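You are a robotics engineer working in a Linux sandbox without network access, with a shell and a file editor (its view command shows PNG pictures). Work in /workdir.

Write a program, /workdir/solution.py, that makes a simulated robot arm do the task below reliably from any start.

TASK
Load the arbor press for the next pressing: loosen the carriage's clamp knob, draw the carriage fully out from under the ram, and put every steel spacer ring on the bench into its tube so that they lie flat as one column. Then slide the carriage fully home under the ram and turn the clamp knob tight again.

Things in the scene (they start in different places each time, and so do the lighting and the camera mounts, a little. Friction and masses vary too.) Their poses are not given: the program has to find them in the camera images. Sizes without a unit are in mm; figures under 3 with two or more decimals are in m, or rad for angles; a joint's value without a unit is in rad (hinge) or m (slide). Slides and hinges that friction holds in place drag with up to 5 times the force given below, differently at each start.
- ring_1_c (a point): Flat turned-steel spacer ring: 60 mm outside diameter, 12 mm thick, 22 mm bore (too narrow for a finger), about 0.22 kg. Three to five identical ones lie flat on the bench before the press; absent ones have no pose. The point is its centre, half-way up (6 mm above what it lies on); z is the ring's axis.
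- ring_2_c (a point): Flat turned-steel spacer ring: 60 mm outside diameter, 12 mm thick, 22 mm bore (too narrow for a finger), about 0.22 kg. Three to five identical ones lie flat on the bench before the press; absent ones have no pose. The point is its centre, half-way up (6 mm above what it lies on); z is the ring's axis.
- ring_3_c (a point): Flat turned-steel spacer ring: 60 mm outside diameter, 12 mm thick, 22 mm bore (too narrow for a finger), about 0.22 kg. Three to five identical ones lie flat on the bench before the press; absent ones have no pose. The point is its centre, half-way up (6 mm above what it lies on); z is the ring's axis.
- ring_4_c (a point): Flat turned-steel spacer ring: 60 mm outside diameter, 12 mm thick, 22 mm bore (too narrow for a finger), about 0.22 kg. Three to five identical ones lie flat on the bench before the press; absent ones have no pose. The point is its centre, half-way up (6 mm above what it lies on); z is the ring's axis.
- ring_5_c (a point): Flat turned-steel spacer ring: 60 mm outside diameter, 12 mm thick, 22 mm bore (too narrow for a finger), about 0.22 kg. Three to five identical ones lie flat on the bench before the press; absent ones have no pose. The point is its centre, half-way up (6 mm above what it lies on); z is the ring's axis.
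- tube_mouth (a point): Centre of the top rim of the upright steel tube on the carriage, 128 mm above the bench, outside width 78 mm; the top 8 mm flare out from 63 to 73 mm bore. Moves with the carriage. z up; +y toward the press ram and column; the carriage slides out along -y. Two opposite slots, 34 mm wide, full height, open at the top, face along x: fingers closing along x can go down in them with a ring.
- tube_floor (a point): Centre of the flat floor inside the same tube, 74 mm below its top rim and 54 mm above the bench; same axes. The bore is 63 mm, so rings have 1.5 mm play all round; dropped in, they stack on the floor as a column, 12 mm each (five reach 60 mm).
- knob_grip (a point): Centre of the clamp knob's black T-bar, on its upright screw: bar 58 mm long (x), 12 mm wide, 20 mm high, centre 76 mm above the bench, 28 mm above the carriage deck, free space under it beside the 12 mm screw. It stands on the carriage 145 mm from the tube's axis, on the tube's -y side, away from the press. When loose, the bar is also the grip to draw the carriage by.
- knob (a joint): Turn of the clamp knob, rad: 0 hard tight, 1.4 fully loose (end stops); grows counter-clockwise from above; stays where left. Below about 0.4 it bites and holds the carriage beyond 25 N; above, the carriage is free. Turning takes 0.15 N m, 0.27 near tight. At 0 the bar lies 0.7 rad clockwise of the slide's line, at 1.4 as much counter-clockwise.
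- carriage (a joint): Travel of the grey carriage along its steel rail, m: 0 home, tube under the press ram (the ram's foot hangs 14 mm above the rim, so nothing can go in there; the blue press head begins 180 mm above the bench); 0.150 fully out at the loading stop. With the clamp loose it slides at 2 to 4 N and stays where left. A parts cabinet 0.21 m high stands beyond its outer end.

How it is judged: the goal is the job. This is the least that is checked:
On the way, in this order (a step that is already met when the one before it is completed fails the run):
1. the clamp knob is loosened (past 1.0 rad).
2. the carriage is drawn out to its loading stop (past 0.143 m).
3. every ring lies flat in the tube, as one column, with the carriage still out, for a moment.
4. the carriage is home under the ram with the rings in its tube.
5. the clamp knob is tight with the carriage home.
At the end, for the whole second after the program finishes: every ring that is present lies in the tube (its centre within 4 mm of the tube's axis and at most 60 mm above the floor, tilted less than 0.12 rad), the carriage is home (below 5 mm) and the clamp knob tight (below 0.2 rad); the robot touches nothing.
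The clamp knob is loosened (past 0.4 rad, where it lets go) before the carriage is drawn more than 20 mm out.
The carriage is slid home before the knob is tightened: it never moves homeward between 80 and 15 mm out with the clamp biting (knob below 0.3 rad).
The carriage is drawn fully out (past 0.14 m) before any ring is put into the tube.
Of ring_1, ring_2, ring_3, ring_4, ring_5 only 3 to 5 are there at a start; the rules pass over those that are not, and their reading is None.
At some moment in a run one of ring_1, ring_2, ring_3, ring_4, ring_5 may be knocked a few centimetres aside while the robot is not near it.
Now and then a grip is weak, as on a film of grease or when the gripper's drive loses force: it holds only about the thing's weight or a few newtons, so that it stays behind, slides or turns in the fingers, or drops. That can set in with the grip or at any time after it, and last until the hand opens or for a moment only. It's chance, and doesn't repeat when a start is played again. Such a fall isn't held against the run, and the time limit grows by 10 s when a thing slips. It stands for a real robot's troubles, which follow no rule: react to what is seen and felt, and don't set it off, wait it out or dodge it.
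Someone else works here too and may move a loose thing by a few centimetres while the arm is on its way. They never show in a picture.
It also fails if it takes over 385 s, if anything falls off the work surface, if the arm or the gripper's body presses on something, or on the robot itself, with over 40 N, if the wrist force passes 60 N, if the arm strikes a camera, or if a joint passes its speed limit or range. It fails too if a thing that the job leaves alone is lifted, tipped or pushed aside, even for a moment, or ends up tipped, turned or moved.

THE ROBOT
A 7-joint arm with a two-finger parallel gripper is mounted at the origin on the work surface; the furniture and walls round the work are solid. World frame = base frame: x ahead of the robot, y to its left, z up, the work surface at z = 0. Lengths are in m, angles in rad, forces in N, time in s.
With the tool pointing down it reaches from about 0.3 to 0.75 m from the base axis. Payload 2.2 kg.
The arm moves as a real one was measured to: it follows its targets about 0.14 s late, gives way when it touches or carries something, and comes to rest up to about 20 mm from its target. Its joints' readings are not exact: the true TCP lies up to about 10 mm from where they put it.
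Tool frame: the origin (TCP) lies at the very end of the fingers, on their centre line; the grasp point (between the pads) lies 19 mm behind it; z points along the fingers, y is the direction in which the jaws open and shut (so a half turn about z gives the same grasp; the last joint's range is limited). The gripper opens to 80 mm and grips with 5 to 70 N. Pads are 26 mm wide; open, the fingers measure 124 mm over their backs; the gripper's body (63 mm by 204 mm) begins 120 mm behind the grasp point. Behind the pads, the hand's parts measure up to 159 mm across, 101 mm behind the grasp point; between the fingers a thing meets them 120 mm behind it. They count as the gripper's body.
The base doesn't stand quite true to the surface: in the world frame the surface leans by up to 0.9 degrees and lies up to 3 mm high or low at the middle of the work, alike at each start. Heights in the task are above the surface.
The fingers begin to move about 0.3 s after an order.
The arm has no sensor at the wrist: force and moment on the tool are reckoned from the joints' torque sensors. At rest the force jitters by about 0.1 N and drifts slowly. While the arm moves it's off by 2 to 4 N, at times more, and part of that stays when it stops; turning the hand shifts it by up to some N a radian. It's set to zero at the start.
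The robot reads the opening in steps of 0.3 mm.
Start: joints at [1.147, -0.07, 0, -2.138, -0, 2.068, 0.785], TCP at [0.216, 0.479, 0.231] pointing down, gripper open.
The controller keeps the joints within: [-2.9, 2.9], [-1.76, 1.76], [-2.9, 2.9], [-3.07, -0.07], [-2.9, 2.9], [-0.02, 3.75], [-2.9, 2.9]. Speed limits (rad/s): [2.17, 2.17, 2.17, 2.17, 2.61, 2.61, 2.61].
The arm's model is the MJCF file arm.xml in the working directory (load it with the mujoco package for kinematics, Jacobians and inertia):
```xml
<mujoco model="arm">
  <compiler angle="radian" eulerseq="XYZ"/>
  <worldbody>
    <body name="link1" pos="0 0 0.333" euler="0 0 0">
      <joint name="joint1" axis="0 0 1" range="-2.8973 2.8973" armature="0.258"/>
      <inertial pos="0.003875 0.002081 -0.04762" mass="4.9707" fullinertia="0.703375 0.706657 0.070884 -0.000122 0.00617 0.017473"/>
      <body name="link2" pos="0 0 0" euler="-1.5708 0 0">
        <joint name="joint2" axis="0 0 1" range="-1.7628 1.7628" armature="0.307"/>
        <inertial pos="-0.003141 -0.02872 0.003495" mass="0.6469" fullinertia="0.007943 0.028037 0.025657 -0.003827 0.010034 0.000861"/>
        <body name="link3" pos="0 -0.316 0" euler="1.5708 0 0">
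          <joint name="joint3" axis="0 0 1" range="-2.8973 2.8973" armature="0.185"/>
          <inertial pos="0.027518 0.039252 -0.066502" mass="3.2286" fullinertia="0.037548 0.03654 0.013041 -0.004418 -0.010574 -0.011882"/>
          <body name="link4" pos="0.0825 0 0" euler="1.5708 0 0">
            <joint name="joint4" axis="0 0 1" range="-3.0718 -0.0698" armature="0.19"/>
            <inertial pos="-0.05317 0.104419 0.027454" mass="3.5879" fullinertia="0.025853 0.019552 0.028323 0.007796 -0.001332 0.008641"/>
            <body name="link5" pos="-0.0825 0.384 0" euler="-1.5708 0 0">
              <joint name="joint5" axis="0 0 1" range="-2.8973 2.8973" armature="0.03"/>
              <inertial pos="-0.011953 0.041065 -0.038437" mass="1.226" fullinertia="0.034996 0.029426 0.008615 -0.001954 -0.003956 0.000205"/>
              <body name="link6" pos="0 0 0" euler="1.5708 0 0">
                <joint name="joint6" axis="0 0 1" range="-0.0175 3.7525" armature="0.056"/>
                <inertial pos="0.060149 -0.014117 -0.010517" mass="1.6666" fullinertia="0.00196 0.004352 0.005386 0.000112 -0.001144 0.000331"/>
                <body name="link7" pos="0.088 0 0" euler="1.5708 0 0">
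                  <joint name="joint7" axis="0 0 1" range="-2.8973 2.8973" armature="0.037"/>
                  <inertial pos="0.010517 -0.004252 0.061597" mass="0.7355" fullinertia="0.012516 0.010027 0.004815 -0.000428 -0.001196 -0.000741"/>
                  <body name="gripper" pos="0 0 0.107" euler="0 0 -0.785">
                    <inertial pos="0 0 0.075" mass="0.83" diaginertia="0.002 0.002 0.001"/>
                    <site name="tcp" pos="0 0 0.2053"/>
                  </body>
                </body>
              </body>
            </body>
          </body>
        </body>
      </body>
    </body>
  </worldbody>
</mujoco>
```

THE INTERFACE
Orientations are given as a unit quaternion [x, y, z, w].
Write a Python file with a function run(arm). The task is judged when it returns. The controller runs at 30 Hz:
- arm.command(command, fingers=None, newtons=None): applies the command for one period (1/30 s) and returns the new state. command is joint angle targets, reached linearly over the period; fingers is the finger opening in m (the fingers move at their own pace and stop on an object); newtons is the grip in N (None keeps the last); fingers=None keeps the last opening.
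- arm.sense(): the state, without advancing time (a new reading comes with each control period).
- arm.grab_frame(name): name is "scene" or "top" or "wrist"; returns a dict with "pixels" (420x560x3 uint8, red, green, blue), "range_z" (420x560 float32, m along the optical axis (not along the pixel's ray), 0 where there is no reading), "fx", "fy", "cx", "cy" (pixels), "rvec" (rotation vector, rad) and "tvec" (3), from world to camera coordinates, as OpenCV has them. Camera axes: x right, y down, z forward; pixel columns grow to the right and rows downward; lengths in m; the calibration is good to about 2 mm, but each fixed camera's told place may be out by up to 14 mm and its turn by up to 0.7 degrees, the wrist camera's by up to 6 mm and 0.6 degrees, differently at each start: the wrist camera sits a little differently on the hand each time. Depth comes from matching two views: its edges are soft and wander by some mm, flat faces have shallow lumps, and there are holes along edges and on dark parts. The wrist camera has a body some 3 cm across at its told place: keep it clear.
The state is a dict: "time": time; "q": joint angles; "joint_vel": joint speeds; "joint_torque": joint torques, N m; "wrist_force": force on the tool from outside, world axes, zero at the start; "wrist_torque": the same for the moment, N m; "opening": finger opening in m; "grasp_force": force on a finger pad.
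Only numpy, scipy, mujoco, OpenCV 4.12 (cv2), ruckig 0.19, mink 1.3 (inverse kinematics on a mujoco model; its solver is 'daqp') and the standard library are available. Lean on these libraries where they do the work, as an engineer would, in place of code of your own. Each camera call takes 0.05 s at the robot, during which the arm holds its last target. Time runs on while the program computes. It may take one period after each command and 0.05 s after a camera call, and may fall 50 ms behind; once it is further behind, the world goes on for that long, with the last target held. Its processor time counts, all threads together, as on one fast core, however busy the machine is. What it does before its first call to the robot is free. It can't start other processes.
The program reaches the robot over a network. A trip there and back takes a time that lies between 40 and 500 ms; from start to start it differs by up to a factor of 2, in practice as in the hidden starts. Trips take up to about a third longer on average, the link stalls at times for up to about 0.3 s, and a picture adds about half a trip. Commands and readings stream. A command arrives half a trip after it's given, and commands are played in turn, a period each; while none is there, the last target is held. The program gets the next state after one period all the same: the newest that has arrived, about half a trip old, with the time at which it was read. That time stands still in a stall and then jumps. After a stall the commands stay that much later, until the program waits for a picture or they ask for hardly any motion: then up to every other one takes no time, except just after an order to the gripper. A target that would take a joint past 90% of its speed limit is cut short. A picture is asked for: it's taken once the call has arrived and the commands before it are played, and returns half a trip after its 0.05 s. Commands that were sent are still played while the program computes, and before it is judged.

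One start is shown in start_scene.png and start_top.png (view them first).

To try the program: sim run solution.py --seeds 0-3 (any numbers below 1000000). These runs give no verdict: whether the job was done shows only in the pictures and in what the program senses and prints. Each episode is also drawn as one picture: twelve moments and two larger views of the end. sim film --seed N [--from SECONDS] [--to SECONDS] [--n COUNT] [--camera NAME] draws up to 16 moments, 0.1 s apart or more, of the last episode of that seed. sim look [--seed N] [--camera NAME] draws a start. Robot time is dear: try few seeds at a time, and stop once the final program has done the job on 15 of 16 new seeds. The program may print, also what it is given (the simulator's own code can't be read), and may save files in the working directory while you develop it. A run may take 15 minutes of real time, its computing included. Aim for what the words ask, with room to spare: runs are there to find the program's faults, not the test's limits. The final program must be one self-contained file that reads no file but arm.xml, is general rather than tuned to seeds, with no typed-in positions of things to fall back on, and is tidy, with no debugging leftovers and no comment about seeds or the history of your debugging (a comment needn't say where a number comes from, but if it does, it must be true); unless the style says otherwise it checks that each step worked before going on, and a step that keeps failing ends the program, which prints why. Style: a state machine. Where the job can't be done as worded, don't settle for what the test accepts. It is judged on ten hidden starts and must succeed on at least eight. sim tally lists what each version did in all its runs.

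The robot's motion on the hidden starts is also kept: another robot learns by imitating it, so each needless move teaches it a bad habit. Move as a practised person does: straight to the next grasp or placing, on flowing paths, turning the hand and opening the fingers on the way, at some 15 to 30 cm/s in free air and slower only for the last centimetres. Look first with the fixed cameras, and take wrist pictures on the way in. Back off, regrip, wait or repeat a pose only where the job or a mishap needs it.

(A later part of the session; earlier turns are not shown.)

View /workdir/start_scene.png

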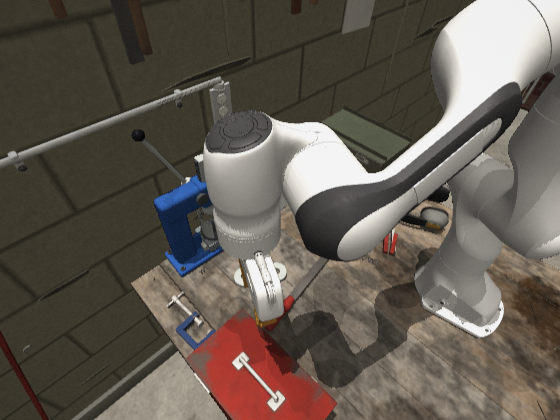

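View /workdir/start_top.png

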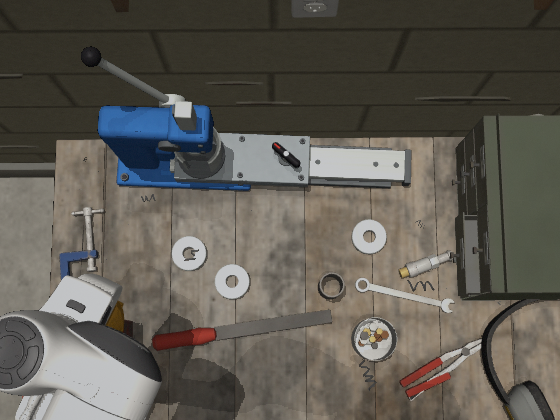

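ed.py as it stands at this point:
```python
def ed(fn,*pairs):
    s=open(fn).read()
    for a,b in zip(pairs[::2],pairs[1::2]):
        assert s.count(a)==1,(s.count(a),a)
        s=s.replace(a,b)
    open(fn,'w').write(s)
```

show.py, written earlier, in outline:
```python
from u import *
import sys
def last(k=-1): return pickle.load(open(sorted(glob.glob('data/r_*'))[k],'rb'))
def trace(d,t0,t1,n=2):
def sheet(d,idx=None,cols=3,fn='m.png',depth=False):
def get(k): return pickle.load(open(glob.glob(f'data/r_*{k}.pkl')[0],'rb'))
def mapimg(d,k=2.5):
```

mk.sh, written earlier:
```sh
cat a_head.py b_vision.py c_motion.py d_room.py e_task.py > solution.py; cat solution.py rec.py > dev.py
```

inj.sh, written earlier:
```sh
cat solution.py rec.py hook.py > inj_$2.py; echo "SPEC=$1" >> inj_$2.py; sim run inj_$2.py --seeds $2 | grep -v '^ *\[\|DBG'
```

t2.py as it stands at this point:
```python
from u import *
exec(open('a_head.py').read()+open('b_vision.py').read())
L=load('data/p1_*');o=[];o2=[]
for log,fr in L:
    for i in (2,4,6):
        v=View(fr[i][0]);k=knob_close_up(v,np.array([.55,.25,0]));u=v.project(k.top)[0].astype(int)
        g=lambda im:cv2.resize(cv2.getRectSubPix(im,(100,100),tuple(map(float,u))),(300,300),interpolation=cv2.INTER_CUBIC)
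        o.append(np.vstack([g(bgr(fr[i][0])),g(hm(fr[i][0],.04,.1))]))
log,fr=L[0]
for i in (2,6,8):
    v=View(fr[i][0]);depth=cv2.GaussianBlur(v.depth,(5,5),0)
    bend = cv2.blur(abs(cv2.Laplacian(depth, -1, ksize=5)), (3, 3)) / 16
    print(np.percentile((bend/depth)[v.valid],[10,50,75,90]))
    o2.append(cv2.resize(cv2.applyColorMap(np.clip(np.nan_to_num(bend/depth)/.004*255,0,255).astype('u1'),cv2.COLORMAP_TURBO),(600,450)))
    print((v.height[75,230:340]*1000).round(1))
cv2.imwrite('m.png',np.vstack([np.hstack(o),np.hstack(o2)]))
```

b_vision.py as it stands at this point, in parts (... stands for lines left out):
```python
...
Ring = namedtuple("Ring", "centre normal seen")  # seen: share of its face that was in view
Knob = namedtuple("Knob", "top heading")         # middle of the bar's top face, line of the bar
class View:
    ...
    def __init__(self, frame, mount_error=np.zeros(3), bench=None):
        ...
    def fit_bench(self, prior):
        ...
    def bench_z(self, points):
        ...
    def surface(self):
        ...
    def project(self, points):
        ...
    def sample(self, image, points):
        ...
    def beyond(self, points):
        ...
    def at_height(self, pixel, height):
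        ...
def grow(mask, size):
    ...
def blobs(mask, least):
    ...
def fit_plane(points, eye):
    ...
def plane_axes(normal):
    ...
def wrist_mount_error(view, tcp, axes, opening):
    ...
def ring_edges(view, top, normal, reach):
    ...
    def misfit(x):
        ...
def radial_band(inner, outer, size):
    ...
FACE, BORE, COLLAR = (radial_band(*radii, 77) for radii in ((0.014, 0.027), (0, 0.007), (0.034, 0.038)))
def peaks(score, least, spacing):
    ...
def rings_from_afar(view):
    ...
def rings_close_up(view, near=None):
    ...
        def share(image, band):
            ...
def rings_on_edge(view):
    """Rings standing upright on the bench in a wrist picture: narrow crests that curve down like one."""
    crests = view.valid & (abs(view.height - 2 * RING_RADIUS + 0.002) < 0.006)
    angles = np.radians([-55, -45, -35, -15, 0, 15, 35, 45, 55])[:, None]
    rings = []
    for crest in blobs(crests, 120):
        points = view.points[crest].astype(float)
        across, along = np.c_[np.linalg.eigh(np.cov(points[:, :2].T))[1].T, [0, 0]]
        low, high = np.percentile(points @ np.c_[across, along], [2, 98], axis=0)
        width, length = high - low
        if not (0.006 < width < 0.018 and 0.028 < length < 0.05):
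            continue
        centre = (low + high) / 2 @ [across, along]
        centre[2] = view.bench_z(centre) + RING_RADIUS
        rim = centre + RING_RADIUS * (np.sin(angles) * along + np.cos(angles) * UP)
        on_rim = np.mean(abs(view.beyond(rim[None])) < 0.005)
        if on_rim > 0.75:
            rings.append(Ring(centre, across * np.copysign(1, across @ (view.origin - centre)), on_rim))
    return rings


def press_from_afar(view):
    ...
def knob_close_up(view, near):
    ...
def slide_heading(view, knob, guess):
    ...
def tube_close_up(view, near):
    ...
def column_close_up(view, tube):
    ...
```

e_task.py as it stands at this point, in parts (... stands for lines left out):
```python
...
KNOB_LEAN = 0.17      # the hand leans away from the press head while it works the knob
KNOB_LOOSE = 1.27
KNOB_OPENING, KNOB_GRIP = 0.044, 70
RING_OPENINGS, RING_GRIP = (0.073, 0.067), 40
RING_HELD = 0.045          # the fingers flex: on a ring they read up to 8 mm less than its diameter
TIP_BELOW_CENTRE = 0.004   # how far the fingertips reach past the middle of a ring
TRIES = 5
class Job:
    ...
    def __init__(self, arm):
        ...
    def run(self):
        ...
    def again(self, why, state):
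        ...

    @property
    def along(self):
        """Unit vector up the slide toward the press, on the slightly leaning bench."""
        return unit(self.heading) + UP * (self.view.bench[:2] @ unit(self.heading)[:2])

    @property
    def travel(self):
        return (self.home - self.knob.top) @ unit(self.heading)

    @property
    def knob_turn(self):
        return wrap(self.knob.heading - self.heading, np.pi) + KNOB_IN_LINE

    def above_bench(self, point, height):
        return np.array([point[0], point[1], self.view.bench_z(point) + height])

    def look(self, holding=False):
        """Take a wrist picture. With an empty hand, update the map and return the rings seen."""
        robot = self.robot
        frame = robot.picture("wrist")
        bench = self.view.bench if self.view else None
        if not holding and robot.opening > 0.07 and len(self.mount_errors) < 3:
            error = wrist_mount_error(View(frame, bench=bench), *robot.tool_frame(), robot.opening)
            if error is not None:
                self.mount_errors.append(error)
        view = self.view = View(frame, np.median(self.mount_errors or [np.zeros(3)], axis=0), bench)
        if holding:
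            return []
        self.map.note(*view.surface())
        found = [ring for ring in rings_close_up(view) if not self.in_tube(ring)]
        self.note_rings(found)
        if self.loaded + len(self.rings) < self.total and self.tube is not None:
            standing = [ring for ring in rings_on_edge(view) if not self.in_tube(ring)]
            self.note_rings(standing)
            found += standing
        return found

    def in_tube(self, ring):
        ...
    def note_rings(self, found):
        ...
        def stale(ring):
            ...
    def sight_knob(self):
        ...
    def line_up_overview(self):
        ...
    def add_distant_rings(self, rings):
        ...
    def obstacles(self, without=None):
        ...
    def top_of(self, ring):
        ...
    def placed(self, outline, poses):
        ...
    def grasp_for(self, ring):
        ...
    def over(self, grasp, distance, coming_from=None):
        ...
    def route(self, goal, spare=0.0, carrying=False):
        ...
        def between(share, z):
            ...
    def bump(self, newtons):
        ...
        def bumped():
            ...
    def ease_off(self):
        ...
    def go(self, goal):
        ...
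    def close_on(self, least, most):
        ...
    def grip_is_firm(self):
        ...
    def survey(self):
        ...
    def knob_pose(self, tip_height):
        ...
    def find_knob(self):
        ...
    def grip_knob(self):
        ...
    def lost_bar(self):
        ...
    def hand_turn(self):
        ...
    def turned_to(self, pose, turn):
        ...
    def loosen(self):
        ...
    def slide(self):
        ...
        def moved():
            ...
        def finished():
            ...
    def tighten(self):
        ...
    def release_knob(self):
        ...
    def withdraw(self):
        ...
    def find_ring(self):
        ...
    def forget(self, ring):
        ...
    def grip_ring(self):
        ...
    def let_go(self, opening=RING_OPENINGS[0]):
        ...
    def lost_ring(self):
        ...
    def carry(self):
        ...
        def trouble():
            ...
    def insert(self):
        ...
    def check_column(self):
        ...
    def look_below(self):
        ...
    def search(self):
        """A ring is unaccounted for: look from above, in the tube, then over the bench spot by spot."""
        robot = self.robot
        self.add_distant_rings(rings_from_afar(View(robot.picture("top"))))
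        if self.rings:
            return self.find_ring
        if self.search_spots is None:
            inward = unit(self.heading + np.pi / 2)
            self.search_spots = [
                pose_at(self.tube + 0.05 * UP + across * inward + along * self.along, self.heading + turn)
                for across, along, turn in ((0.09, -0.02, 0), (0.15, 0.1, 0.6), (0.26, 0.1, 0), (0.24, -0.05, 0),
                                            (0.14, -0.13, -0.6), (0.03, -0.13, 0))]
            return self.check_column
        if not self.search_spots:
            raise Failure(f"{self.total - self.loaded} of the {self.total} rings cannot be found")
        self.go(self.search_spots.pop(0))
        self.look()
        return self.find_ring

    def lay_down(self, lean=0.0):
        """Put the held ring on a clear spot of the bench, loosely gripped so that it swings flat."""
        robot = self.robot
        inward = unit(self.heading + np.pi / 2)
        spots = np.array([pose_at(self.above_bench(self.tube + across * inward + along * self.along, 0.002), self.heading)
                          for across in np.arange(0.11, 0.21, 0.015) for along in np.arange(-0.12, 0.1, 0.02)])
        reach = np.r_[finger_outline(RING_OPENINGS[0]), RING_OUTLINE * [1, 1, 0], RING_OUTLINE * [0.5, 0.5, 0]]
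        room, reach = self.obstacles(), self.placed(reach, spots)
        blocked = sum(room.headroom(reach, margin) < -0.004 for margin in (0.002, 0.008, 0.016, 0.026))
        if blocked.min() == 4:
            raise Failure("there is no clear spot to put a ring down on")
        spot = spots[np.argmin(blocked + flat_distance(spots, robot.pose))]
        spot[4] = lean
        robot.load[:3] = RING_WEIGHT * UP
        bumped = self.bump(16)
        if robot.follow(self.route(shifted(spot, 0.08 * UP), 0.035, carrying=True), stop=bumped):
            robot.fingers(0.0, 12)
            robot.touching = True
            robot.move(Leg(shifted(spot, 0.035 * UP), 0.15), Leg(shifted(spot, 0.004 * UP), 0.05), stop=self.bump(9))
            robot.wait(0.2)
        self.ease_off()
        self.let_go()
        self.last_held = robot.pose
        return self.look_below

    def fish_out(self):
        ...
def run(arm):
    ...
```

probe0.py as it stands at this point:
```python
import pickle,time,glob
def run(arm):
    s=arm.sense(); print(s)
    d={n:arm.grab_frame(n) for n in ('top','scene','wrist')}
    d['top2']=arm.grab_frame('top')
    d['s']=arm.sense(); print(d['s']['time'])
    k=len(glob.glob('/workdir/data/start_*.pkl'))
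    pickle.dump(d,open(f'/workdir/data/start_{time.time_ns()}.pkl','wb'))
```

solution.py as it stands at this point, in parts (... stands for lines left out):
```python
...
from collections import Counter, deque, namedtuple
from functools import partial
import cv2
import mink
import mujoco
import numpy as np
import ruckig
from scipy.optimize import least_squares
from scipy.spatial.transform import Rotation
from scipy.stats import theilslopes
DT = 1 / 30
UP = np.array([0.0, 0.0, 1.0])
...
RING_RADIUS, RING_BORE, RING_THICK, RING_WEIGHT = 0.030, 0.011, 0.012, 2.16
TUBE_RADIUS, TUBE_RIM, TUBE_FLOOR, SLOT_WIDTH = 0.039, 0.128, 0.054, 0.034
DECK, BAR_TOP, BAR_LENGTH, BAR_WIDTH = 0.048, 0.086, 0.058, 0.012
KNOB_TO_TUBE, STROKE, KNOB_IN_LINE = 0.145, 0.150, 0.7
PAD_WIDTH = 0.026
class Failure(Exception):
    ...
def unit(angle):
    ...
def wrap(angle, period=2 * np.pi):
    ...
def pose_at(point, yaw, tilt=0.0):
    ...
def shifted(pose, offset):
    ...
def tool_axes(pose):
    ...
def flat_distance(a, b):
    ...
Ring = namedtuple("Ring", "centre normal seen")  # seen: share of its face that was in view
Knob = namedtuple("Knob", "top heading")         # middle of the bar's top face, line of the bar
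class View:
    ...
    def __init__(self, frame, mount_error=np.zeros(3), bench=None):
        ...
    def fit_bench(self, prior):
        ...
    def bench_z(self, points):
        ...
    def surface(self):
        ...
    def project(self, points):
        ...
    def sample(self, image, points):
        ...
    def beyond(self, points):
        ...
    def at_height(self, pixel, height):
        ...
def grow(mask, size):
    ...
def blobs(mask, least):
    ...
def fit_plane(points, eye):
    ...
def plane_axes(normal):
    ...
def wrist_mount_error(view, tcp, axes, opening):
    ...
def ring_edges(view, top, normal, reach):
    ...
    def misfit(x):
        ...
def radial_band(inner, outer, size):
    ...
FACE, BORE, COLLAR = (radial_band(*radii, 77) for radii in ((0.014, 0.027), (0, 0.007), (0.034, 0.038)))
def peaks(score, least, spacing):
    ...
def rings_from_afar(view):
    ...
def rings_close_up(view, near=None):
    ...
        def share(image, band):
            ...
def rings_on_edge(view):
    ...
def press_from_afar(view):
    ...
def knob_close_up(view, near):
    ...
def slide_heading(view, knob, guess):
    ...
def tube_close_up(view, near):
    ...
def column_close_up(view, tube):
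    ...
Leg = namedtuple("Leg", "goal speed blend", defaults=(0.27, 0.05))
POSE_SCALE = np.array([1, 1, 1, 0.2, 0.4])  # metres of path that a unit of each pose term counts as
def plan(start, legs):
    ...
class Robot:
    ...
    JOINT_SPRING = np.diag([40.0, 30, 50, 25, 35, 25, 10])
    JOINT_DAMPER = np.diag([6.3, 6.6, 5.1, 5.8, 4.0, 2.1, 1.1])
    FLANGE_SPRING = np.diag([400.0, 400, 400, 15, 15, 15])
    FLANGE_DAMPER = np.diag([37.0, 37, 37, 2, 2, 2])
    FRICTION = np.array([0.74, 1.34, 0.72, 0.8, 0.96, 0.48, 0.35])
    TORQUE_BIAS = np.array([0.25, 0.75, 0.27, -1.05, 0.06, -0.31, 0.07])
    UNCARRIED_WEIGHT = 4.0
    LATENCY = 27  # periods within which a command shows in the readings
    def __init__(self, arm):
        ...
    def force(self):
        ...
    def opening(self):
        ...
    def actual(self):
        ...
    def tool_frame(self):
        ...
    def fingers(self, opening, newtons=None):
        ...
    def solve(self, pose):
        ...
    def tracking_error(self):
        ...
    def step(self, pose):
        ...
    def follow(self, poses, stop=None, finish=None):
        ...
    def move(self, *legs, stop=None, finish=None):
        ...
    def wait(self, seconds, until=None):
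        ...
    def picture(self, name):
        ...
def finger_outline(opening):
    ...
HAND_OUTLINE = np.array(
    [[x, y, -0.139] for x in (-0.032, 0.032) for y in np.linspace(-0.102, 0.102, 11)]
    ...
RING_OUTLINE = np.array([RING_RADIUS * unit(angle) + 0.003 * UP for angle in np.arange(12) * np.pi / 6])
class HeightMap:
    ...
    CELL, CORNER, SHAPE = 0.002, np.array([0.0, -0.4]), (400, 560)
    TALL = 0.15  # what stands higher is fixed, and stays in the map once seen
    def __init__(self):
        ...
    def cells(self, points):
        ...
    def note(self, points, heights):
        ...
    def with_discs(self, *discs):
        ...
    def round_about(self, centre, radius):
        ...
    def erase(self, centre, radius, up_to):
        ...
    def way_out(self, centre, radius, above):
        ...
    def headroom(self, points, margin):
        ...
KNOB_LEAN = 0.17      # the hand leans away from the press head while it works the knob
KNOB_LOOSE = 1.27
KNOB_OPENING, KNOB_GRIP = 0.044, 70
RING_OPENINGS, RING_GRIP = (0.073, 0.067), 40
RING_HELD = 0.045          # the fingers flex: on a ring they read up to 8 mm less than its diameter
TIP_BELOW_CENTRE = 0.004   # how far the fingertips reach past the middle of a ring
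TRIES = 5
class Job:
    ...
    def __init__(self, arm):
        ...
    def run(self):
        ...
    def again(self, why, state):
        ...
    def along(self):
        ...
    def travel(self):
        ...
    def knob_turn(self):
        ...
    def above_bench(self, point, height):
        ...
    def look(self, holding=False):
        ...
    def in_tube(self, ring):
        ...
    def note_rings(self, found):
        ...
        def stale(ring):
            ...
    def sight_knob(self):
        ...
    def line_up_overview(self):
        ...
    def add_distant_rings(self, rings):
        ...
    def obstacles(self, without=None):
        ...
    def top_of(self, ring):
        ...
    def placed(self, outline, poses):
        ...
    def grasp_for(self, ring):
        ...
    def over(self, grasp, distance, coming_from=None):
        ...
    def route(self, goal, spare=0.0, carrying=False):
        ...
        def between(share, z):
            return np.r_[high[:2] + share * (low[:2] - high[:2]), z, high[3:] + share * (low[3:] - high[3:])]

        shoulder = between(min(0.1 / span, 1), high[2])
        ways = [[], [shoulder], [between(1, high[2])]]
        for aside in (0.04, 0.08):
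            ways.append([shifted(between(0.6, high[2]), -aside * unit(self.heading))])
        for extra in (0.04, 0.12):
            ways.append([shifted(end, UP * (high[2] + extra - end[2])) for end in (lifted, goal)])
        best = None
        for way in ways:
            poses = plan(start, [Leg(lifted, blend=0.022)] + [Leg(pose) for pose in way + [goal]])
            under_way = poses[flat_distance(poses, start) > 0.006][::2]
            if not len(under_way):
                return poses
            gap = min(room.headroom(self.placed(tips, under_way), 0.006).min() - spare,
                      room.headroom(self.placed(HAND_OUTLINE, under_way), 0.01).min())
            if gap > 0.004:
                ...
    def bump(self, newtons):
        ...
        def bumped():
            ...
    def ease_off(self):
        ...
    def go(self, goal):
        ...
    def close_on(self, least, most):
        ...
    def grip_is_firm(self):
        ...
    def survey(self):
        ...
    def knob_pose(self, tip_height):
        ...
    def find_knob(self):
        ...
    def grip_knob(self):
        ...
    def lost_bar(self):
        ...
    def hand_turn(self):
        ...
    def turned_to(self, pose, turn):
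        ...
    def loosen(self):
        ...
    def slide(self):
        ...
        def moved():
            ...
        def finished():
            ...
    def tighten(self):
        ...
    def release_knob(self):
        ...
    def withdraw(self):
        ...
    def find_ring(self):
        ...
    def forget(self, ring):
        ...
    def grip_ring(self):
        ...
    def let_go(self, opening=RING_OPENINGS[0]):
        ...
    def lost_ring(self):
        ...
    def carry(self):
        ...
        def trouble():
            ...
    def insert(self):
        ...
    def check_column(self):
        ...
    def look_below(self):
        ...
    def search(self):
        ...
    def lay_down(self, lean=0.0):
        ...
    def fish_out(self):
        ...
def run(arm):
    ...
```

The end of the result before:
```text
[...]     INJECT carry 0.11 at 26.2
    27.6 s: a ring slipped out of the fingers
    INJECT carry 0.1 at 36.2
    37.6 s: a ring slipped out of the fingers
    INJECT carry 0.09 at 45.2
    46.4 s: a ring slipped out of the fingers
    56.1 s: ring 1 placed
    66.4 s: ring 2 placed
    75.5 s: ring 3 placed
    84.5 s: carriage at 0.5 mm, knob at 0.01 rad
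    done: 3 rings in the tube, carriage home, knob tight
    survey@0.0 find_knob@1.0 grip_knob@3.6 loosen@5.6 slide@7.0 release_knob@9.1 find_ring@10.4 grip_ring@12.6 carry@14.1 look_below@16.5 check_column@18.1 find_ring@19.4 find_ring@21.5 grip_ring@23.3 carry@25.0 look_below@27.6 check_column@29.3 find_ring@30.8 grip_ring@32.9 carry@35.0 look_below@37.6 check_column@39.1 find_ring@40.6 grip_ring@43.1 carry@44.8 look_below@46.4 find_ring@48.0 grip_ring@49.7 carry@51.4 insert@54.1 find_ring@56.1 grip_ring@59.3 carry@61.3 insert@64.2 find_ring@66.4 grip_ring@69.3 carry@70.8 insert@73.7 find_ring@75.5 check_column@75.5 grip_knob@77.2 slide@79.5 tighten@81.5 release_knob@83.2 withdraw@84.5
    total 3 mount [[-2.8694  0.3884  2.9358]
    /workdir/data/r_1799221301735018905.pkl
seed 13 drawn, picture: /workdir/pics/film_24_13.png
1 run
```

```bash
cd /workdir; python - <<'E'
from ed import ed
ed('b_vision.py','''        rim = centre + RING_RADIUS * (np.sin(angles) * along + np.cos(angles) * UP)
        on_rim = np.mean(abs(view.beyond(rim[None])) < 0.005)
        if on_rim > 0.75:
''','''        spokes = (np.sin(angles) * along + np.cos(angles) * UP)[None]
        on_rim = np.mean(abs(view.beyond(centre + RING_RADIUS * spokes)) < 0.005)
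        free_above = np.mean(view.beyond(centre + (RING_RADIUS + 0.012) * spokes) > 0.007)
        if on_rim > 0.75 and free_above > 0.6:
''')
ed('e_task.py',"standing = [ring for ring in rings_on_edge(view) if not self.in_tube(ring)]","standing = [ring for ring in rings_on_edge(view) if abs((ring.centre - self.tube) @ self.inward) > 0.044]",
'''    @property
    def travel''','''    @property
    def inward(self):
        """Unit vector across the slide, toward the robot's side of the bench."""
        return unit(self.heading + np.pi / 2)

    @property
    def travel''')
s=open('e_task.py').read()
s=s.replace("            inward = unit(self.heading + np.pi / 2)\n","").replace("        inward = unit(self.heading + np.pi / 2)\n","")
s=s.replace("self.tube + 0.05 * UP + across * inward + along * self.along","self.beside_tube(across, along, 0.175)").replace("self.above_bench(self.tube + across * inward + along * self.along, 0.002)","self.beside_tube(across, along, 0.002)")
s=s.replace('''    def look(self''','''    def beside_tube(self, across, along, height):
        return self.above_bench(self.tube + across * self.inward + along * self.along, height)

    def look(self''')
open('e_task.py','w').write(s)
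E
cat >> hook.py <<'E'
OFFS=[]
_ins=Job.insert
def insert(self):
    if not OFFS: return _ins(self)
    a,b=OFFS.pop(0);r=self.robot;print('DROP',a,b,round(r.state['time'],1))
    r.move(Leg(shifted(r.pose,a*self.inward+b*self.along)));r.fingers(.07);r.wait(.8);self.last_held=r.pose;return self.look_below
Job.insert=insert
E
sh mk.sh; python -c "
from show import *
from solution import *
for fn in sorted(glob.glob('data/r_*')):
  d=pickle.load(open(fn,'rb'));b=None
  for f,s,nm,i,name,tube,me in d['fr'][1:]:
    if nm!='wrist' or not me:continue
    v=View(f,np.median(me,0),b);b=v.bench
    for r in rings_on_edge(v):print(fn[-10:],name,round(s['time'],1),r.centre)"
sh inj.sh "[];OFFS+=[(.012,0),(.025,.008),(0,-.014),(.01,.016)]" 14;sh inj.sh "[];OFFS+=[(.03,.012),(.018,-.01),(0,.022),(.01,-.035)]" 15
```

```text
015103.pkl carry 47.8 [0.5708 0.1316 0.0338]
640136.pkl release_knob 10.6 [0.5306 0.077  0.0337]
640136.pkl carry 32.2 [0.54   0.0816 0.033 ]
439904.pkl find_ring 12.9 [0.5476 0.3014 0.0393]
541314.pkl find_ring 13.3 [0.538  0.2695 0.0357]
316627.pkl find_ring 13.1 [0.5498 0.305  0.0372]
491142.pkl find_ring 36.5 [0.5449 0.2716 0.0374]
753751.pkl look_below 33.0 [0.3898 0.1989 0.0353]
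753751.pkl check_column 34.6 [0.3921 0.1989 0.0343]
753751.pkl carry 40.2 [0.3918 0.2    0.0341]
753751.pkl check_column 41.4 [0.3926 0.1987 0.0343]
753751.pkl carry 48.8 [0.3915 0.1999 0.0341]
seed 14: ran (76.75 s, 2.12 s of it while the program computed)
  peaks (forces smoothed over 0.04 s; joint_speed as a share of its limit): {'wrist_N': 18.82, 'joint_speed': 0.65}; upsets: ['ring_4 knocked at 51.5 s']
  printed:
    10.0 s: carriage at 151.3 mm, knob at 1.27 rad
    15.5 s: a ring slipped out of the fingers
    DROP 0.012 0 22.1
    DROP 0.025 0.008 30.9
    33.5 s: a ring stood askew in the tube
    DROP 0 -0.014 50.3
    DROP 0.01 0.016 58.8
    64.2 s: a ring was not where it had been seen
    73.9 s: carriage at 1.2 mm, knob at 0.00 rad
    done: 3 rings in the tube, carriage home, knob tight
    survey@0.0 find_knob@0.9 grip_knob@3.5 loosen@5.5 slide@6.9 release_knob@8.7 find_ring@10.0 grip_ring@13.3 carry@14.8 look_below@15.5 grip_ring@16.9 carry@18.5 insert@22.1 look_below@23.3 check_column@23.3 find_ring@24.7 grip_ring@27.0 carry@28.4 insert@30.9 look_below@32.2 check_column@32.2 fish_out@33.5 lay_down@36.4 look_below@41.2 check_column@42.8 find_ring@44.6 grip_ring@46.5 carry@48.0 insert@50.3 look_below@51.5 check_column@51.5 find_ring@52.8 grip_ring@55.0 carry@56.5 insert@58.8 look_below@60.1 check_column@60.1 find_ring@61.5 find_ring@64.2 check_column@64.2 grip_knob@66.4 slide@68.8 tighten@70.9 release_knob@72.7 withdraw@73.9
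    total 3 mount [[-0.7116 -1.6536 -0.0011]
    /workdir/data/r_1799221409090583242.pkl
seed 14 drawn, picture: /workdir/pics/film_25_14.png
1 run
seed 15: ran (73.26 s, 2.07 s of it while the program computed)
  peaks (forces smoothed over 0.04 s; joint_speed as a share of its limit): {'wrist_N': 21.87, 'joint_speed': 0.57}; upsets: ['ring_5 knocked at 35.2 s']
  printed:
    11.2 s: carriage at 150.2 mm, knob at 1.27 rad
    DROP 0.03 0.012 18.7
    DROP 0.018 -0.01 29.3
    DROP 0 0.022 38.7
    DROP 0.01 -0.035 48.0
    61.0 s: ring 3 placed
    70.4 s: carriage at 0.1 mm, knob at 0.01 rad
    done: 3 rings in the tube, carriage home, knob tight
    survey@0.0 find_knob@1.1 grip_knob@3.8 loosen@5.8 slide@7.6 release_knob@9.6 find_ring@11.2 grip_ring@13.5 carry@15.1 insert@18.7 look_below@20.1 check_column@21.1 find_ring@23.1 grip_ring@25.3 carry@27.0 insert@29.3 look_below@30.6 check_column@30.6 find_ring@32.3 grip_ring@34.2 carry@35.8 insert@38.7 look_below@39.9 check_column@39.9 find_ring@41.4 grip_ring@44.1 carry@45.8 insert@48.0 look_below@49.4 check_column@50.4 find_ring@52.0 grip_ring@53.9 carry@55.6 insert@59.0 find_ring@61.0 check_column@61.0 grip_knob@62.8 slide@65.2 tighten@67.3 release_knob@69.0 withdraw@70.4
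    total 3 mount [[6.1476 0.128  3.594 ]
    /workdir/data/r_1799221488705261456.pkl
seed 15 drawn, picture: /workdir/pics/film_26_15.png
1 run
```

```bash
cd /workdir; python -c "
from show import *
from solution import *
ks='062981 969861 018905 583242 261456'.split()
cv2.imwrite('m.png',np.vstack([motion(get(k)) for k in ks]))
d=get('583242');cv2.imwrite('m2.png',np.hstack([mapimg(d,1.6),mapimg(get('261456'),1.6)]));b=None
for f,s,nm,i,name,tube,me in d['fr'][1:]:
    v=View(f,np.median(me,0) if me else np.zeros(3),b);b=v.bench;print(name,round(s['time'],1),d['log'][i-1][2][:4].round(3),[(r.centre*1000).round().tolist() for r in rings_close_up(v)+rings_on_edge(v)])
"
```

View /workdir/m.png

View /workdir/m2.png

```text
survey 0.9 [0.216 0.478 0.231 1.147] [[395.0, 384.0, 13.0]]
find_knob 3.5 [0.557 0.228 0.167 0.976] [[399.0, 383.0, 16.0], [338.0, 312.0, 15.0], [425.0, 71.0, 9.0]]
release_knob 10.0 [0.575 0.081 0.068 2.214] [[424.0, 69.0, 11.0]]
find_ring 13.3 [0.4   0.383 0.082 2.144] [[397.0, 384.0, 14.0], [336.0, 313.0, 13.0]]
look_below 16.9 [0.398 0.383 0.081 2.144] [[397.0, 383.0, 14.0], [336.0, 313.0, 13.0]]
carry 22.1 [0.565 0.226 0.157 1.644] [[337.0, 313.0, 15.0], [565.0, 225.0, 160.0]]
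check_column 24.7 [0.569 0.156 0.169 1.644] [[338.0, 312.0, 15.0], [562.0, 227.0, 67.0]]
find_ring 27.0 [0.338 0.312 0.081 1.644] [[336.0, 313.0, 13.0]]
carry 30.9 [0.565 0.227 0.157 1.644] [[566.0, 227.0, 161.0]]
check_column 33.5 [0.569 0.157 0.168 1.644] [[562.0, 228.0, 67.0]]
look_below 42.8 [0.426 0.259 0.096 1.64 ] [[423.0, 71.0, 8.0], [424.0, 257.0, 36.0]]
check_column 44.6 [0.57  0.157 0.168 1.644] [[562.0, 227.0, 67.0], [424.0, 258.0, 37.0]]
find_ring 46.5 [0.423 0.071 0.074 1.444] [[424.0, 69.0, 10.0]]
carry 50.3 [0.565 0.227 0.157 1.644] [[565.0, 224.0, 160.0], [424.0, 258.0, 37.0]]
check_column 52.8 [0.569 0.157 0.168 1.644] [[356.0, 297.0, 15.0], [563.0, 227.0, 79.0]]
find_ring 55.0 [0.356 0.297 0.081 2.244] [[355.0, 297.0, 13.0]]
carry 58.8 [0.565 0.227 0.157 1.644] [[565.0, 228.0, 160.0]]
check_column 61.5 [0.569 0.157 0.168 1.644] [[564.0, 229.0, 91.0]]
find_ring 64.2 [0.454 0.248 0.094 2.844] []
check_column 66.4 [0.57  0.157 0.169 1.644] [[564.0, 229.0, 91.0]]
release_knob 73.9 [0.564 0.233 0.071 0.929] [[552.0, 377.0, 93.0]]
```

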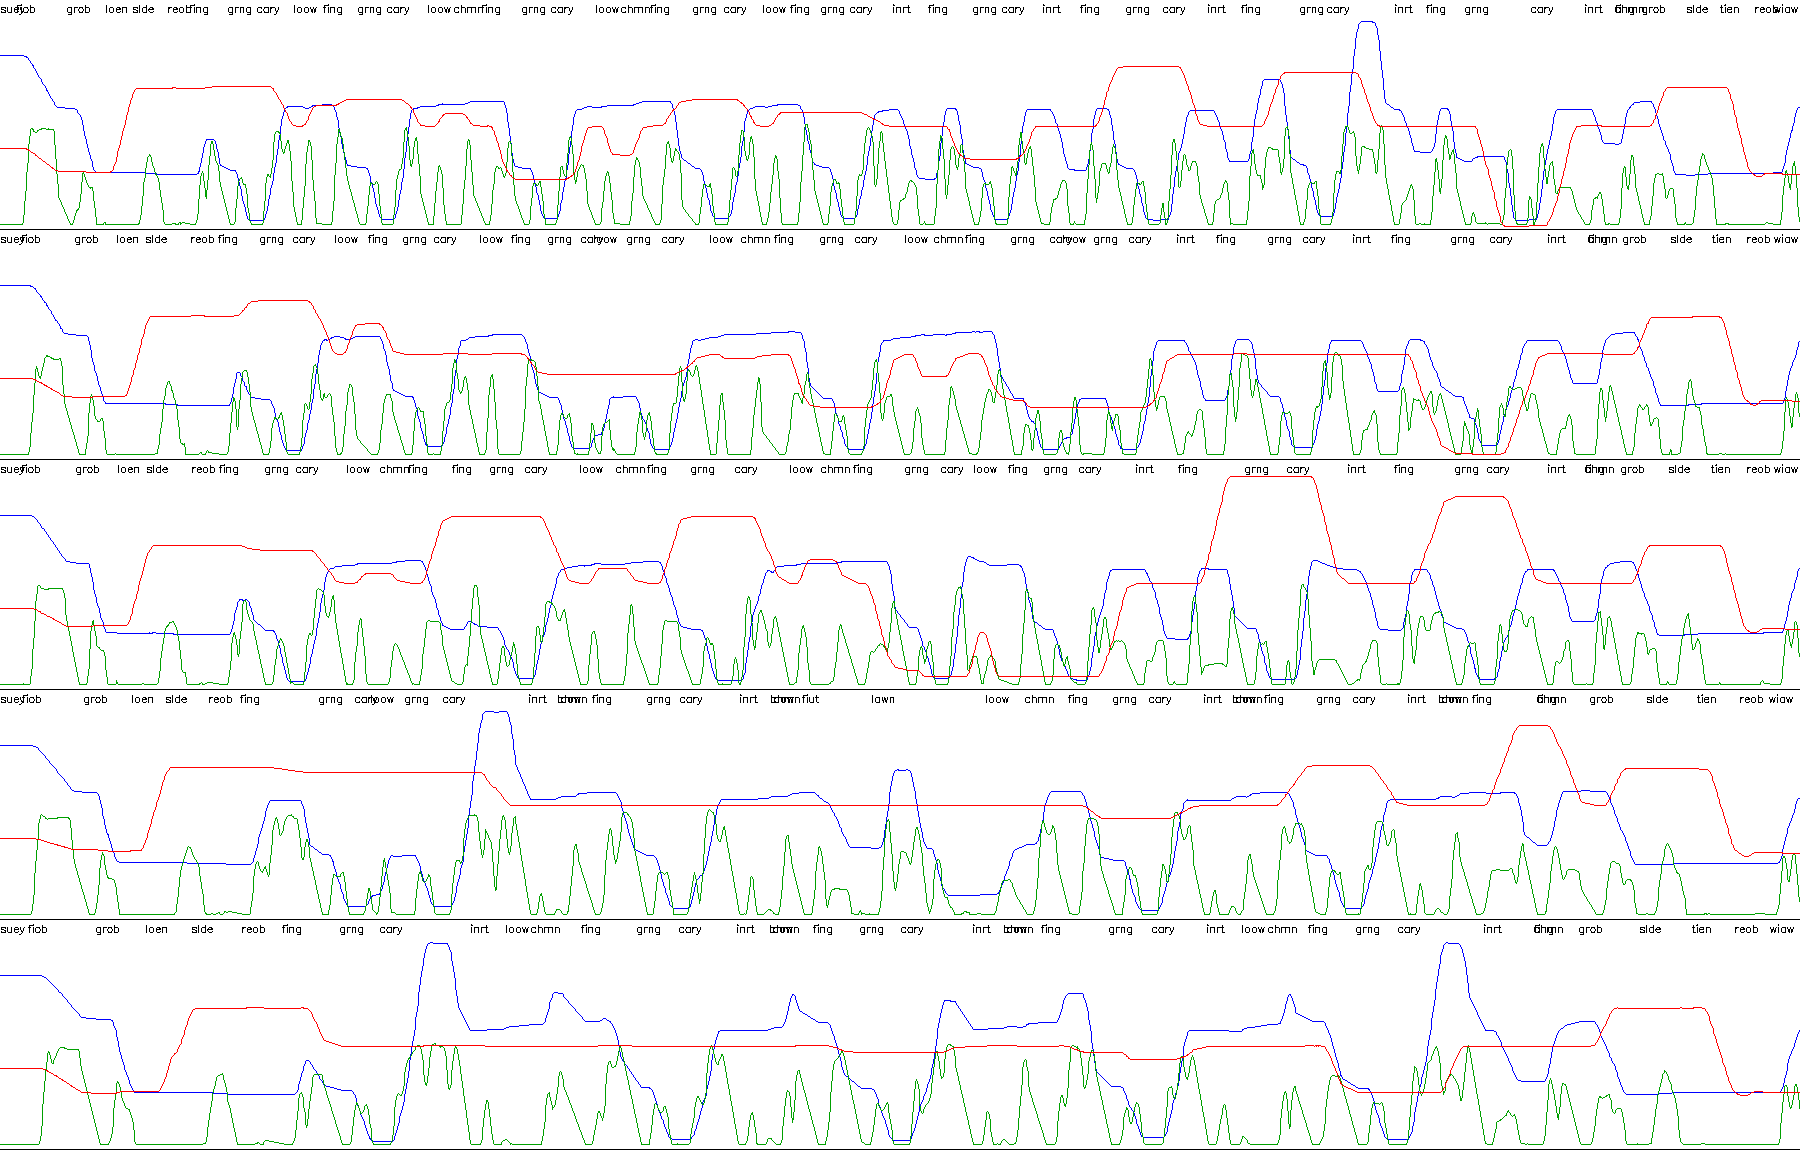

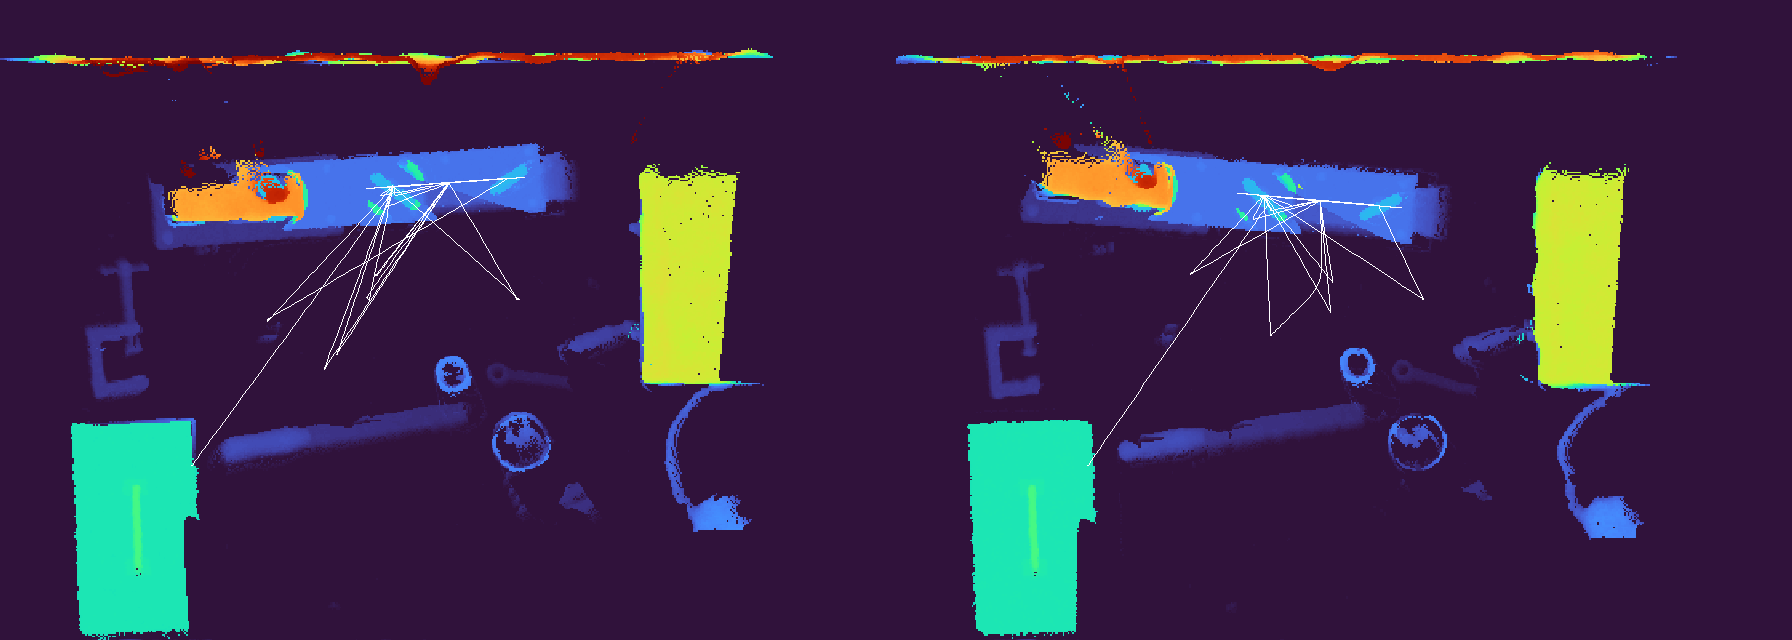

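```bash
cd /workdir; cat > replay.py <<'E'
from show import *
import sys
src=open('solution.py').read().replace("            if gap > 0.004:","""            a,b=self.placed(tips, under_way),self.placed(HAND_OUTLINE, under_way);ga,gb=room.headroom(a,.006)-spare,room.headroom(b,.01);i=np.minimum(ga,gb).argmin()
            if gap<=.004: P=(a if ga[i]<gb[i] else b)[i];m=room.headroom(P[:,None],.006 if ga[i]<gb[i] else .01).argmin();print('   t',round(self.robot.state['time'],1),'way',[k for k,w in enumerate(ways) if w is way],'tips',ga.min().round(3),'hand',gb.min().round(3),'at',under_way[i][:4].round(3),'pt',P[m].round(3),'from',start[:4].round(3),'tube',self.tube.round(3))
            if gap > 0.004:""")
exec(src+open('hook.py').read());exec(sys.argv[2])
d=get(sys.argv[1])
class A:
    i=k=0;s=None
    def sense(a): return a.s or load('data/start_*')[0]['s']
    def command(a,*x): a.s=d['log'][a.i][1];a.i+=1;return a.s
    def grab_frame(a,n): x=d['fr'][a.k];a.k+=1;a.s=x[1];a.i=x[3];return x[0]
Job(A()).run()
E
python replay.py 261456 "OFFS+=[(.03,.012),(.018,-.01),(0,.022),(.01,-.035)]"; python replay.py 583242 "OFFS+=[(.012,0),(.025,.008),(0,-.014),(.01,.016)]"
```

```text
11.2 s: carriage at 150.2 mm, knob at 1.27 rad
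   t 15.1 way [0] tips -0.067 hand 0.068 at [0.52  0.206 0.127 1.484] pt [0.561 0.215 0.124] from [0.424 0.058 0.005 1.484] tube [0.554 0.258 0.134]
   t 15.1 way [1] tips -0.041 hand 0.097 at [0.539 0.235 0.156 1.484] pt [0.564 0.218 0.15 ] from [0.424 0.058 0.005 1.484] tube [0.554 0.258 0.134]
   t 15.1 way [2] tips -0.041 hand 0.111 at [0.538 0.234 0.156 1.484] pt [0.563 0.217 0.15 ] from [0.424 0.058 0.005 1.484] tube [0.554 0.258 0.134]
   t 15.1 way [3] tips -0.041 hand 0.107 at [0.532 0.215 0.156 1.484] pt [0.562 0.212 0.15 ] from [0.424 0.058 0.005 1.484] tube [0.554 0.258 0.134]
   t 15.1 way [4] tips -0.041 hand 0.111 at [0.55  0.25  0.156 1.484] pt [0.563 0.223 0.15 ] from [0.424 0.058 0.005 1.484] tube [0.554 0.258 0.134]
   t 15.1 way [5] tips -0.002 hand 0.111 at [0.538 0.234 0.196 1.484] pt [0.563 0.217 0.19 ] from [0.424 0.058 0.005 1.484] tube [0.554 0.258 0.134]
DROP 0.03 0.012 18.7
   t 21.1 way [0] tips -0.016 hand 0.117 at [0.536 0.228 0.166 1.484] pt [0.573 0.211 0.161] from [0.524 0.271 0.165 1.484] tube [0.553 0.258 0.134]
   t 21.1 way [1] tips -0.015 hand 0.121 at [0.536 0.228 0.168 1.484] pt [0.573 0.211 0.163] from [0.524 0.271 0.165 1.484] tube [0.553 0.258 0.134]
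   t 21.1 way [2] tips -0.015 hand 0.121 at [0.536 0.228 0.168 1.484] pt [0.573 0.211 0.163] from [0.524 0.271 0.165 1.484] tube [0.553 0.258 0.134]
   t 21.1 way [3] tips -0.019 hand 0.118 at [0.527 0.226 0.167 1.484] pt [0.564 0.21  0.162] from [0.524 0.271 0.165 1.484] tube [0.553 0.258 0.134]
   t 21.1 way [4] tips -0.021 hand 0.118 at [0.524 0.238 0.166 1.484] pt [0.564 0.222 0.161] from [0.524 0.271 0.165 1.484] tube [0.553 0.258 0.134]
   t 23.1 way [0] tips -0.025 hand 0.065 at [0.52  0.198 0.154 1.484] pt [0.561 0.207 0.15 ] from [0.547 0.188 0.168 1.484] tube [0.554 0.258 0.134]
   t 23.1 way [1] tips -0.01 hand 0.103 at [0.517 0.199 0.168 1.484] pt [0.561 0.208 0.164] from [0.547 0.188 0.168 1.484] tube [0.554 0.258 0.134]
   t 23.1 way [2] tips -0.01 hand 0.103 at [0.517 0.199 0.168 1.484] pt [0.561 0.208 0.164] from [0.547 0.188 0.168 1.484] tube [0.554 0.258 0.134]
   t 27.0 way [0] tips -0.036 hand 0.06 at [0.469 0.254 0.106 1.484] pt [0.51  0.263 0.102] from [0.379 0.25  0.008 1.484] tube [0.554 0.258 0.134]
DROP 0.018 -0.01 29.3
   t 35.8 way [0] tips -0.051 hand 0.061 at [0.522 0.24  0.144 1.463] pt [0.563 0.222 0.14 ] from [0.408 0.175 0.007 1.384] tube [0.554 0.258 0.134]
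   t 35.8 way [1] tips -0.029 hand 0.09 at [0.523 0.241 0.156 1.464] pt [0.569 0.223 0.162] from [0.408 0.175 0.007 1.384] tube [0.554 0.258 0.134]
   t 35.8 way [2] tips -0.019 hand 0.091 at [0.513 0.235 0.156 1.457] pt [0.563 0.223 0.172] from [0.408 0.175 0.007 1.384] tube [0.554 0.258 0.134]
   t 35.8 way [3] tips -0.039 hand 0.11 at [0.53  0.234 0.156 1.468] pt [0.566 0.217 0.152] from [0.408 0.175 0.007 1.384] tube [0.554 0.258 0.134]
   t 35.8 way [4] tips -0.042 hand 0.11 at [0.54  0.239 0.156 1.476] pt [0.564 0.221 0.149] from [0.408 0.175 0.007 1.384] tube [0.554 0.258 0.134]
DROP 0 0.022 38.7
   t 41.4 way [0] tips -0.041 hand 0.073 at [0.525 0.227 0.146 1.46 ] pt [0.564 0.209 0.14 ] from [0.547 0.188 0.167 1.484] tube [0.554 0.258 0.134]
   t 41.4 way [1] tips -0.02 hand 0.077 at [0.523 0.23  0.167 1.458] pt [0.562 0.212 0.162] from [0.547 0.188 0.167 1.484] tube [0.554 0.258 0.134]
   t 41.4 way [2] tips -0.02 hand 0.084 at [0.523 0.231 0.167 1.458] pt [0.562 0.213 0.162] from [0.547 0.188 0.167 1.484] tube [0.554 0.258 0.134]
   t 41.4 way [3] tips -0.018 hand 0.075 at [0.525 0.21  0.167 1.461] pt [0.563 0.212 0.163] from [0.547 0.188 0.167 1.484] tube [0.554 0.258 0.134]
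   t 41.4 way [4] tips -0.011 hand 0.075 at [0.471 0.277 0.123 1.404] pt [0.509 0.257 0.117] from [0.547 0.188 0.167 1.484] tube [0.554 0.258 0.134]
   t 45.8 way [0] tips -0.043 hand 0.02 at [0.495 0.313 0.101 1.365] pt [0.531 0.299 0.095] from [0.455 0.35  0.009 1.284] tube [0.554 0.258 0.134]
DROP 0.01 -0.035 48.0
   t 55.6 way [0] tips -0.059 hand 0.072 at [0.523 0.234 0.137 1.286] pt [0.564 0.221 0.132] from [0.445 0.172 0.007 0.784] tube [0.554 0.258 0.134]
   t 55.6 way [1] tips -0.039 hand 0.11 at [0.522 0.233 0.156 1.283] pt [0.564 0.221 0.152] from [0.445 0.172 0.007 0.784] tube [0.554 0.258 0.134]
   t 55.6 way [2] tips -0.039 hand 0.11 at [0.523 0.233 0.156 1.284] pt [0.564 0.221 0.152] from [0.445 0.172 0.007 0.784] tube [0.554 0.258 0.134]
   t 55.6 way [3] tips -0.039 hand 0.11 at [0.527 0.222 0.156 1.32 ] pt [0.565 0.219 0.152] from [0.445 0.172 0.007 0.784] tube [0.554 0.258 0.134]
   t 55.6 way [4] tips -0.042 hand 0.11 at [0.533 0.22  0.156 1.364] pt [0.562 0.214 0.149] from [0.445 0.172 0.007 0.784] tube [0.554 0.258 0.134]
   t 55.6 way [5] tips 0.001 hand 0.11 at [0.532 0.241 0.196 1.346] pt [0.566 0.22  0.192] from [0.445 0.172 0.007 0.784] tube [0.554 0.258 0.134]
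61.0 s: ring 3 placed
70.4 s: carriage at 0.1 mm, knob at 0.01 rad
done: 3 rings in the tube, carriage home, knob tight
10.0 s: carriage at 151.3 mm, knob at 1.27 rad
   t 10.0 way [0] tips -0.037 hand -0.049 at [0.444 0.307 0.09  2.162] pt [0.524 0.331 0.201] from [0.575 0.083 0.069 2.214] tube [0.565 0.226 0.135]
   t 10.0 way [1] tips -0.03 hand -0.045 at [0.442 0.31  0.094 2.161] pt [0.523 0.334 0.205] from [0.575 0.083 0.069 2.214] tube [0.565 0.226 0.135]
   t 10.0 way [2] tips -0.02 hand -0.023 at [0.443 0.309 0.116 2.161] pt [0.523 0.332 0.227] from [0.575 0.083 0.069 2.214] tube [0.565 0.226 0.135]
   t 10.0 way [3] tips -0.02 hand -0.03 at [0.427 0.323 0.095 2.155] pt [0.532 0.349 0.225] from [0.575 0.083 0.069 2.214] tube [0.565 0.226 0.135]
   t 10.0 way [4] tips -0.008 hand -0.033 at [0.42  0.328 0.091 2.152] pt [0.525 0.355 0.221] from [0.575 0.083 0.069 2.214] tube [0.565 0.226 0.135]
   t 14.8 way [0] tips -0.133 hand -0.106 at [0.473 0.313 0.1   1.919] pt [0.522 0.345 0.129] from [0.397 0.384 0.01  2.144] tube [0.565 0.226 0.135]
   t 14.8 way [1] tips -0.097 hand -0.086 at [0.473 0.313 0.136 1.92 ] pt [0.522 0.345 0.164] from [0.397 0.384 0.01  2.144] tube [0.565 0.226 0.135]
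   t 14.8 way [2] tips -0.077 hand -0.033 at [0.479 0.307 0.157 1.901] pt [0.529 0.338 0.186] from [0.397 0.384 0.01  2.144] tube [0.565 0.226 0.135]
   t 14.8 way [3] tips -0.032 hand -0.036 at [0.463 0.289 0.147 1.956] pt [0.545 0.357 0.28 ] from [0.397 0.384 0.01  2.144] tube [0.565 0.226 0.135]
   t 14.8 way [4] tips 0.012 hand -0.033 at [0.423 0.334 0.09  2.074] pt [0.527 0.355 0.222] from [0.397 0.384 0.01  2.144] tube [0.565 0.226 0.135]
   t 14.8 way [5] tips -0.037 hand 0.007 at [0.479 0.307 0.197 1.901] pt [0.529 0.338 0.226] from [0.397 0.384 0.01  2.144] tube [0.565 0.226 0.135]
15.5 s: a ring slipped out of the fingers
   t 18.5 way [0] tips -0.133 hand -0.105 at [0.472 0.313 0.1   1.919] pt [0.522 0.345 0.129] from [0.397 0.383 0.01  2.144] tube [0.565 0.226 0.135]
   t 18.5 way [1] tips -0.097 hand -0.086 at [0.472 0.313 0.136 1.92 ] pt [0.522 0.345 0.164] from [0.397 0.383 0.01  2.144] tube [0.565 0.226 0.135]
   t 18.5 way [2] tips -0.076 hand -0.033 at [0.479 0.307 0.157 1.901] pt [0.529 0.338 0.186] from [0.397 0.383 0.01  2.144] tube [0.565 0.226 0.135]
   t 18.5 way [3] tips -0.032 hand -0.029 at [0.455 0.298 0.139 1.978] pt [0.522 0.341 0.223] from [0.397 0.383 0.01  2.144] tube [0.565 0.226 0.135]
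   t 18.5 way [4] tips 0.012 hand -0.033 at [0.422 0.333 0.09  2.074] pt [0.527 0.355 0.222] from [0.397 0.383 0.01  2.144] tube [0.565 0.226 0.135]
   t 18.5 way [5] tips -0.036 hand 0.007 at [0.479 0.307 0.197 1.901] pt [0.529 0.338 0.226] from [0.397 0.383 0.01  2.144] tube [0.565 0.226 0.135]
DROP 0.012 0 22.1
   t 24.7 way [0] tips 0.002 hand 0.106 at [0.488 0.211 0.137 1.644] pt [0.531 0.201 0.13 ] from [0.57  0.156 0.167 1.644] tube [0.565 0.227 0.135]
   t 28.4 way [0] tips -0.023 hand 0.042 at [0.487 0.256 0.119 1.644] pt [0.53  0.253 0.115] from [0.336 0.313 0.009 1.644] tube [0.565 0.227 0.135]
DROP 0.025 0.008 30.9
33.5 s: a ring stood askew in the tube
   t 36.4 way [0] tips -0.039 hand 0.074 at [0.482 0.244 0.134 1.644] pt [0.52  0.234 0.124] from [0.565 0.227 0.091 1.644] tube [0.565 0.227 0.135]
   t 42.8 way [0] tips -0.011 hand 0.09 at [0.477 0.223 0.122 1.642] pt [0.521 0.213 0.117] from [0.427 0.259 0.096 1.64 ] tube [0.565 0.227 0.135]
   t 48.0 way [0] tips -0.028 hand 0.105 at [0.516 0.172 0.118 1.575] pt [0.531 0.198 0.11 ] from [0.424 0.069 0.006 1.444] tube [0.565 0.227 0.135]
DROP 0 -0.014 50.3
   t 52.8 way [0] tips -0.003 hand 0.1 at [0.482 0.214 0.132 1.891] pt [0.527 0.215 0.125] from [0.57  0.156 0.167 1.644] tube [0.565 0.227 0.135]
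   t 56.5 way [0] tips -0.025 hand -0.025 at [0.489 0.252 0.118 1.859] pt [0.528 0.257 0.113] from [0.355 0.297 0.009 2.244] tube [0.565 0.227 0.135]
DROP 0.01 0.016 58.8
   t 61.5 way [0] tips -0.023 hand -0.027 at [0.454 0.248 0.094 2.842] pt [0.521 0.334 0.223] from [0.57  0.156 0.167 1.644] tube [0.565 0.227 0.135]
   t 61.5 way [1] tips 0.02 hand -0.027 at [0.454 0.248 0.094 2.843] pt [0.521 0.334 0.223] from [0.57  0.156 0.167 1.644] tube [0.565 0.227 0.135]
64.2 s: a ring was not where it had been seen
   t 64.2 way [0] tips -0.021 hand 0.072 at [0.489 0.219 0.118 2.472] pt [0.526 0.245 0.107] from [0.453 0.247 0.095 2.844] tube [0.565 0.227 0.135]
73.9 s: carriage at 1.2 mm, knob at 0.00 rad
done: 3 rings in the tube, carriage home, knob tight
```

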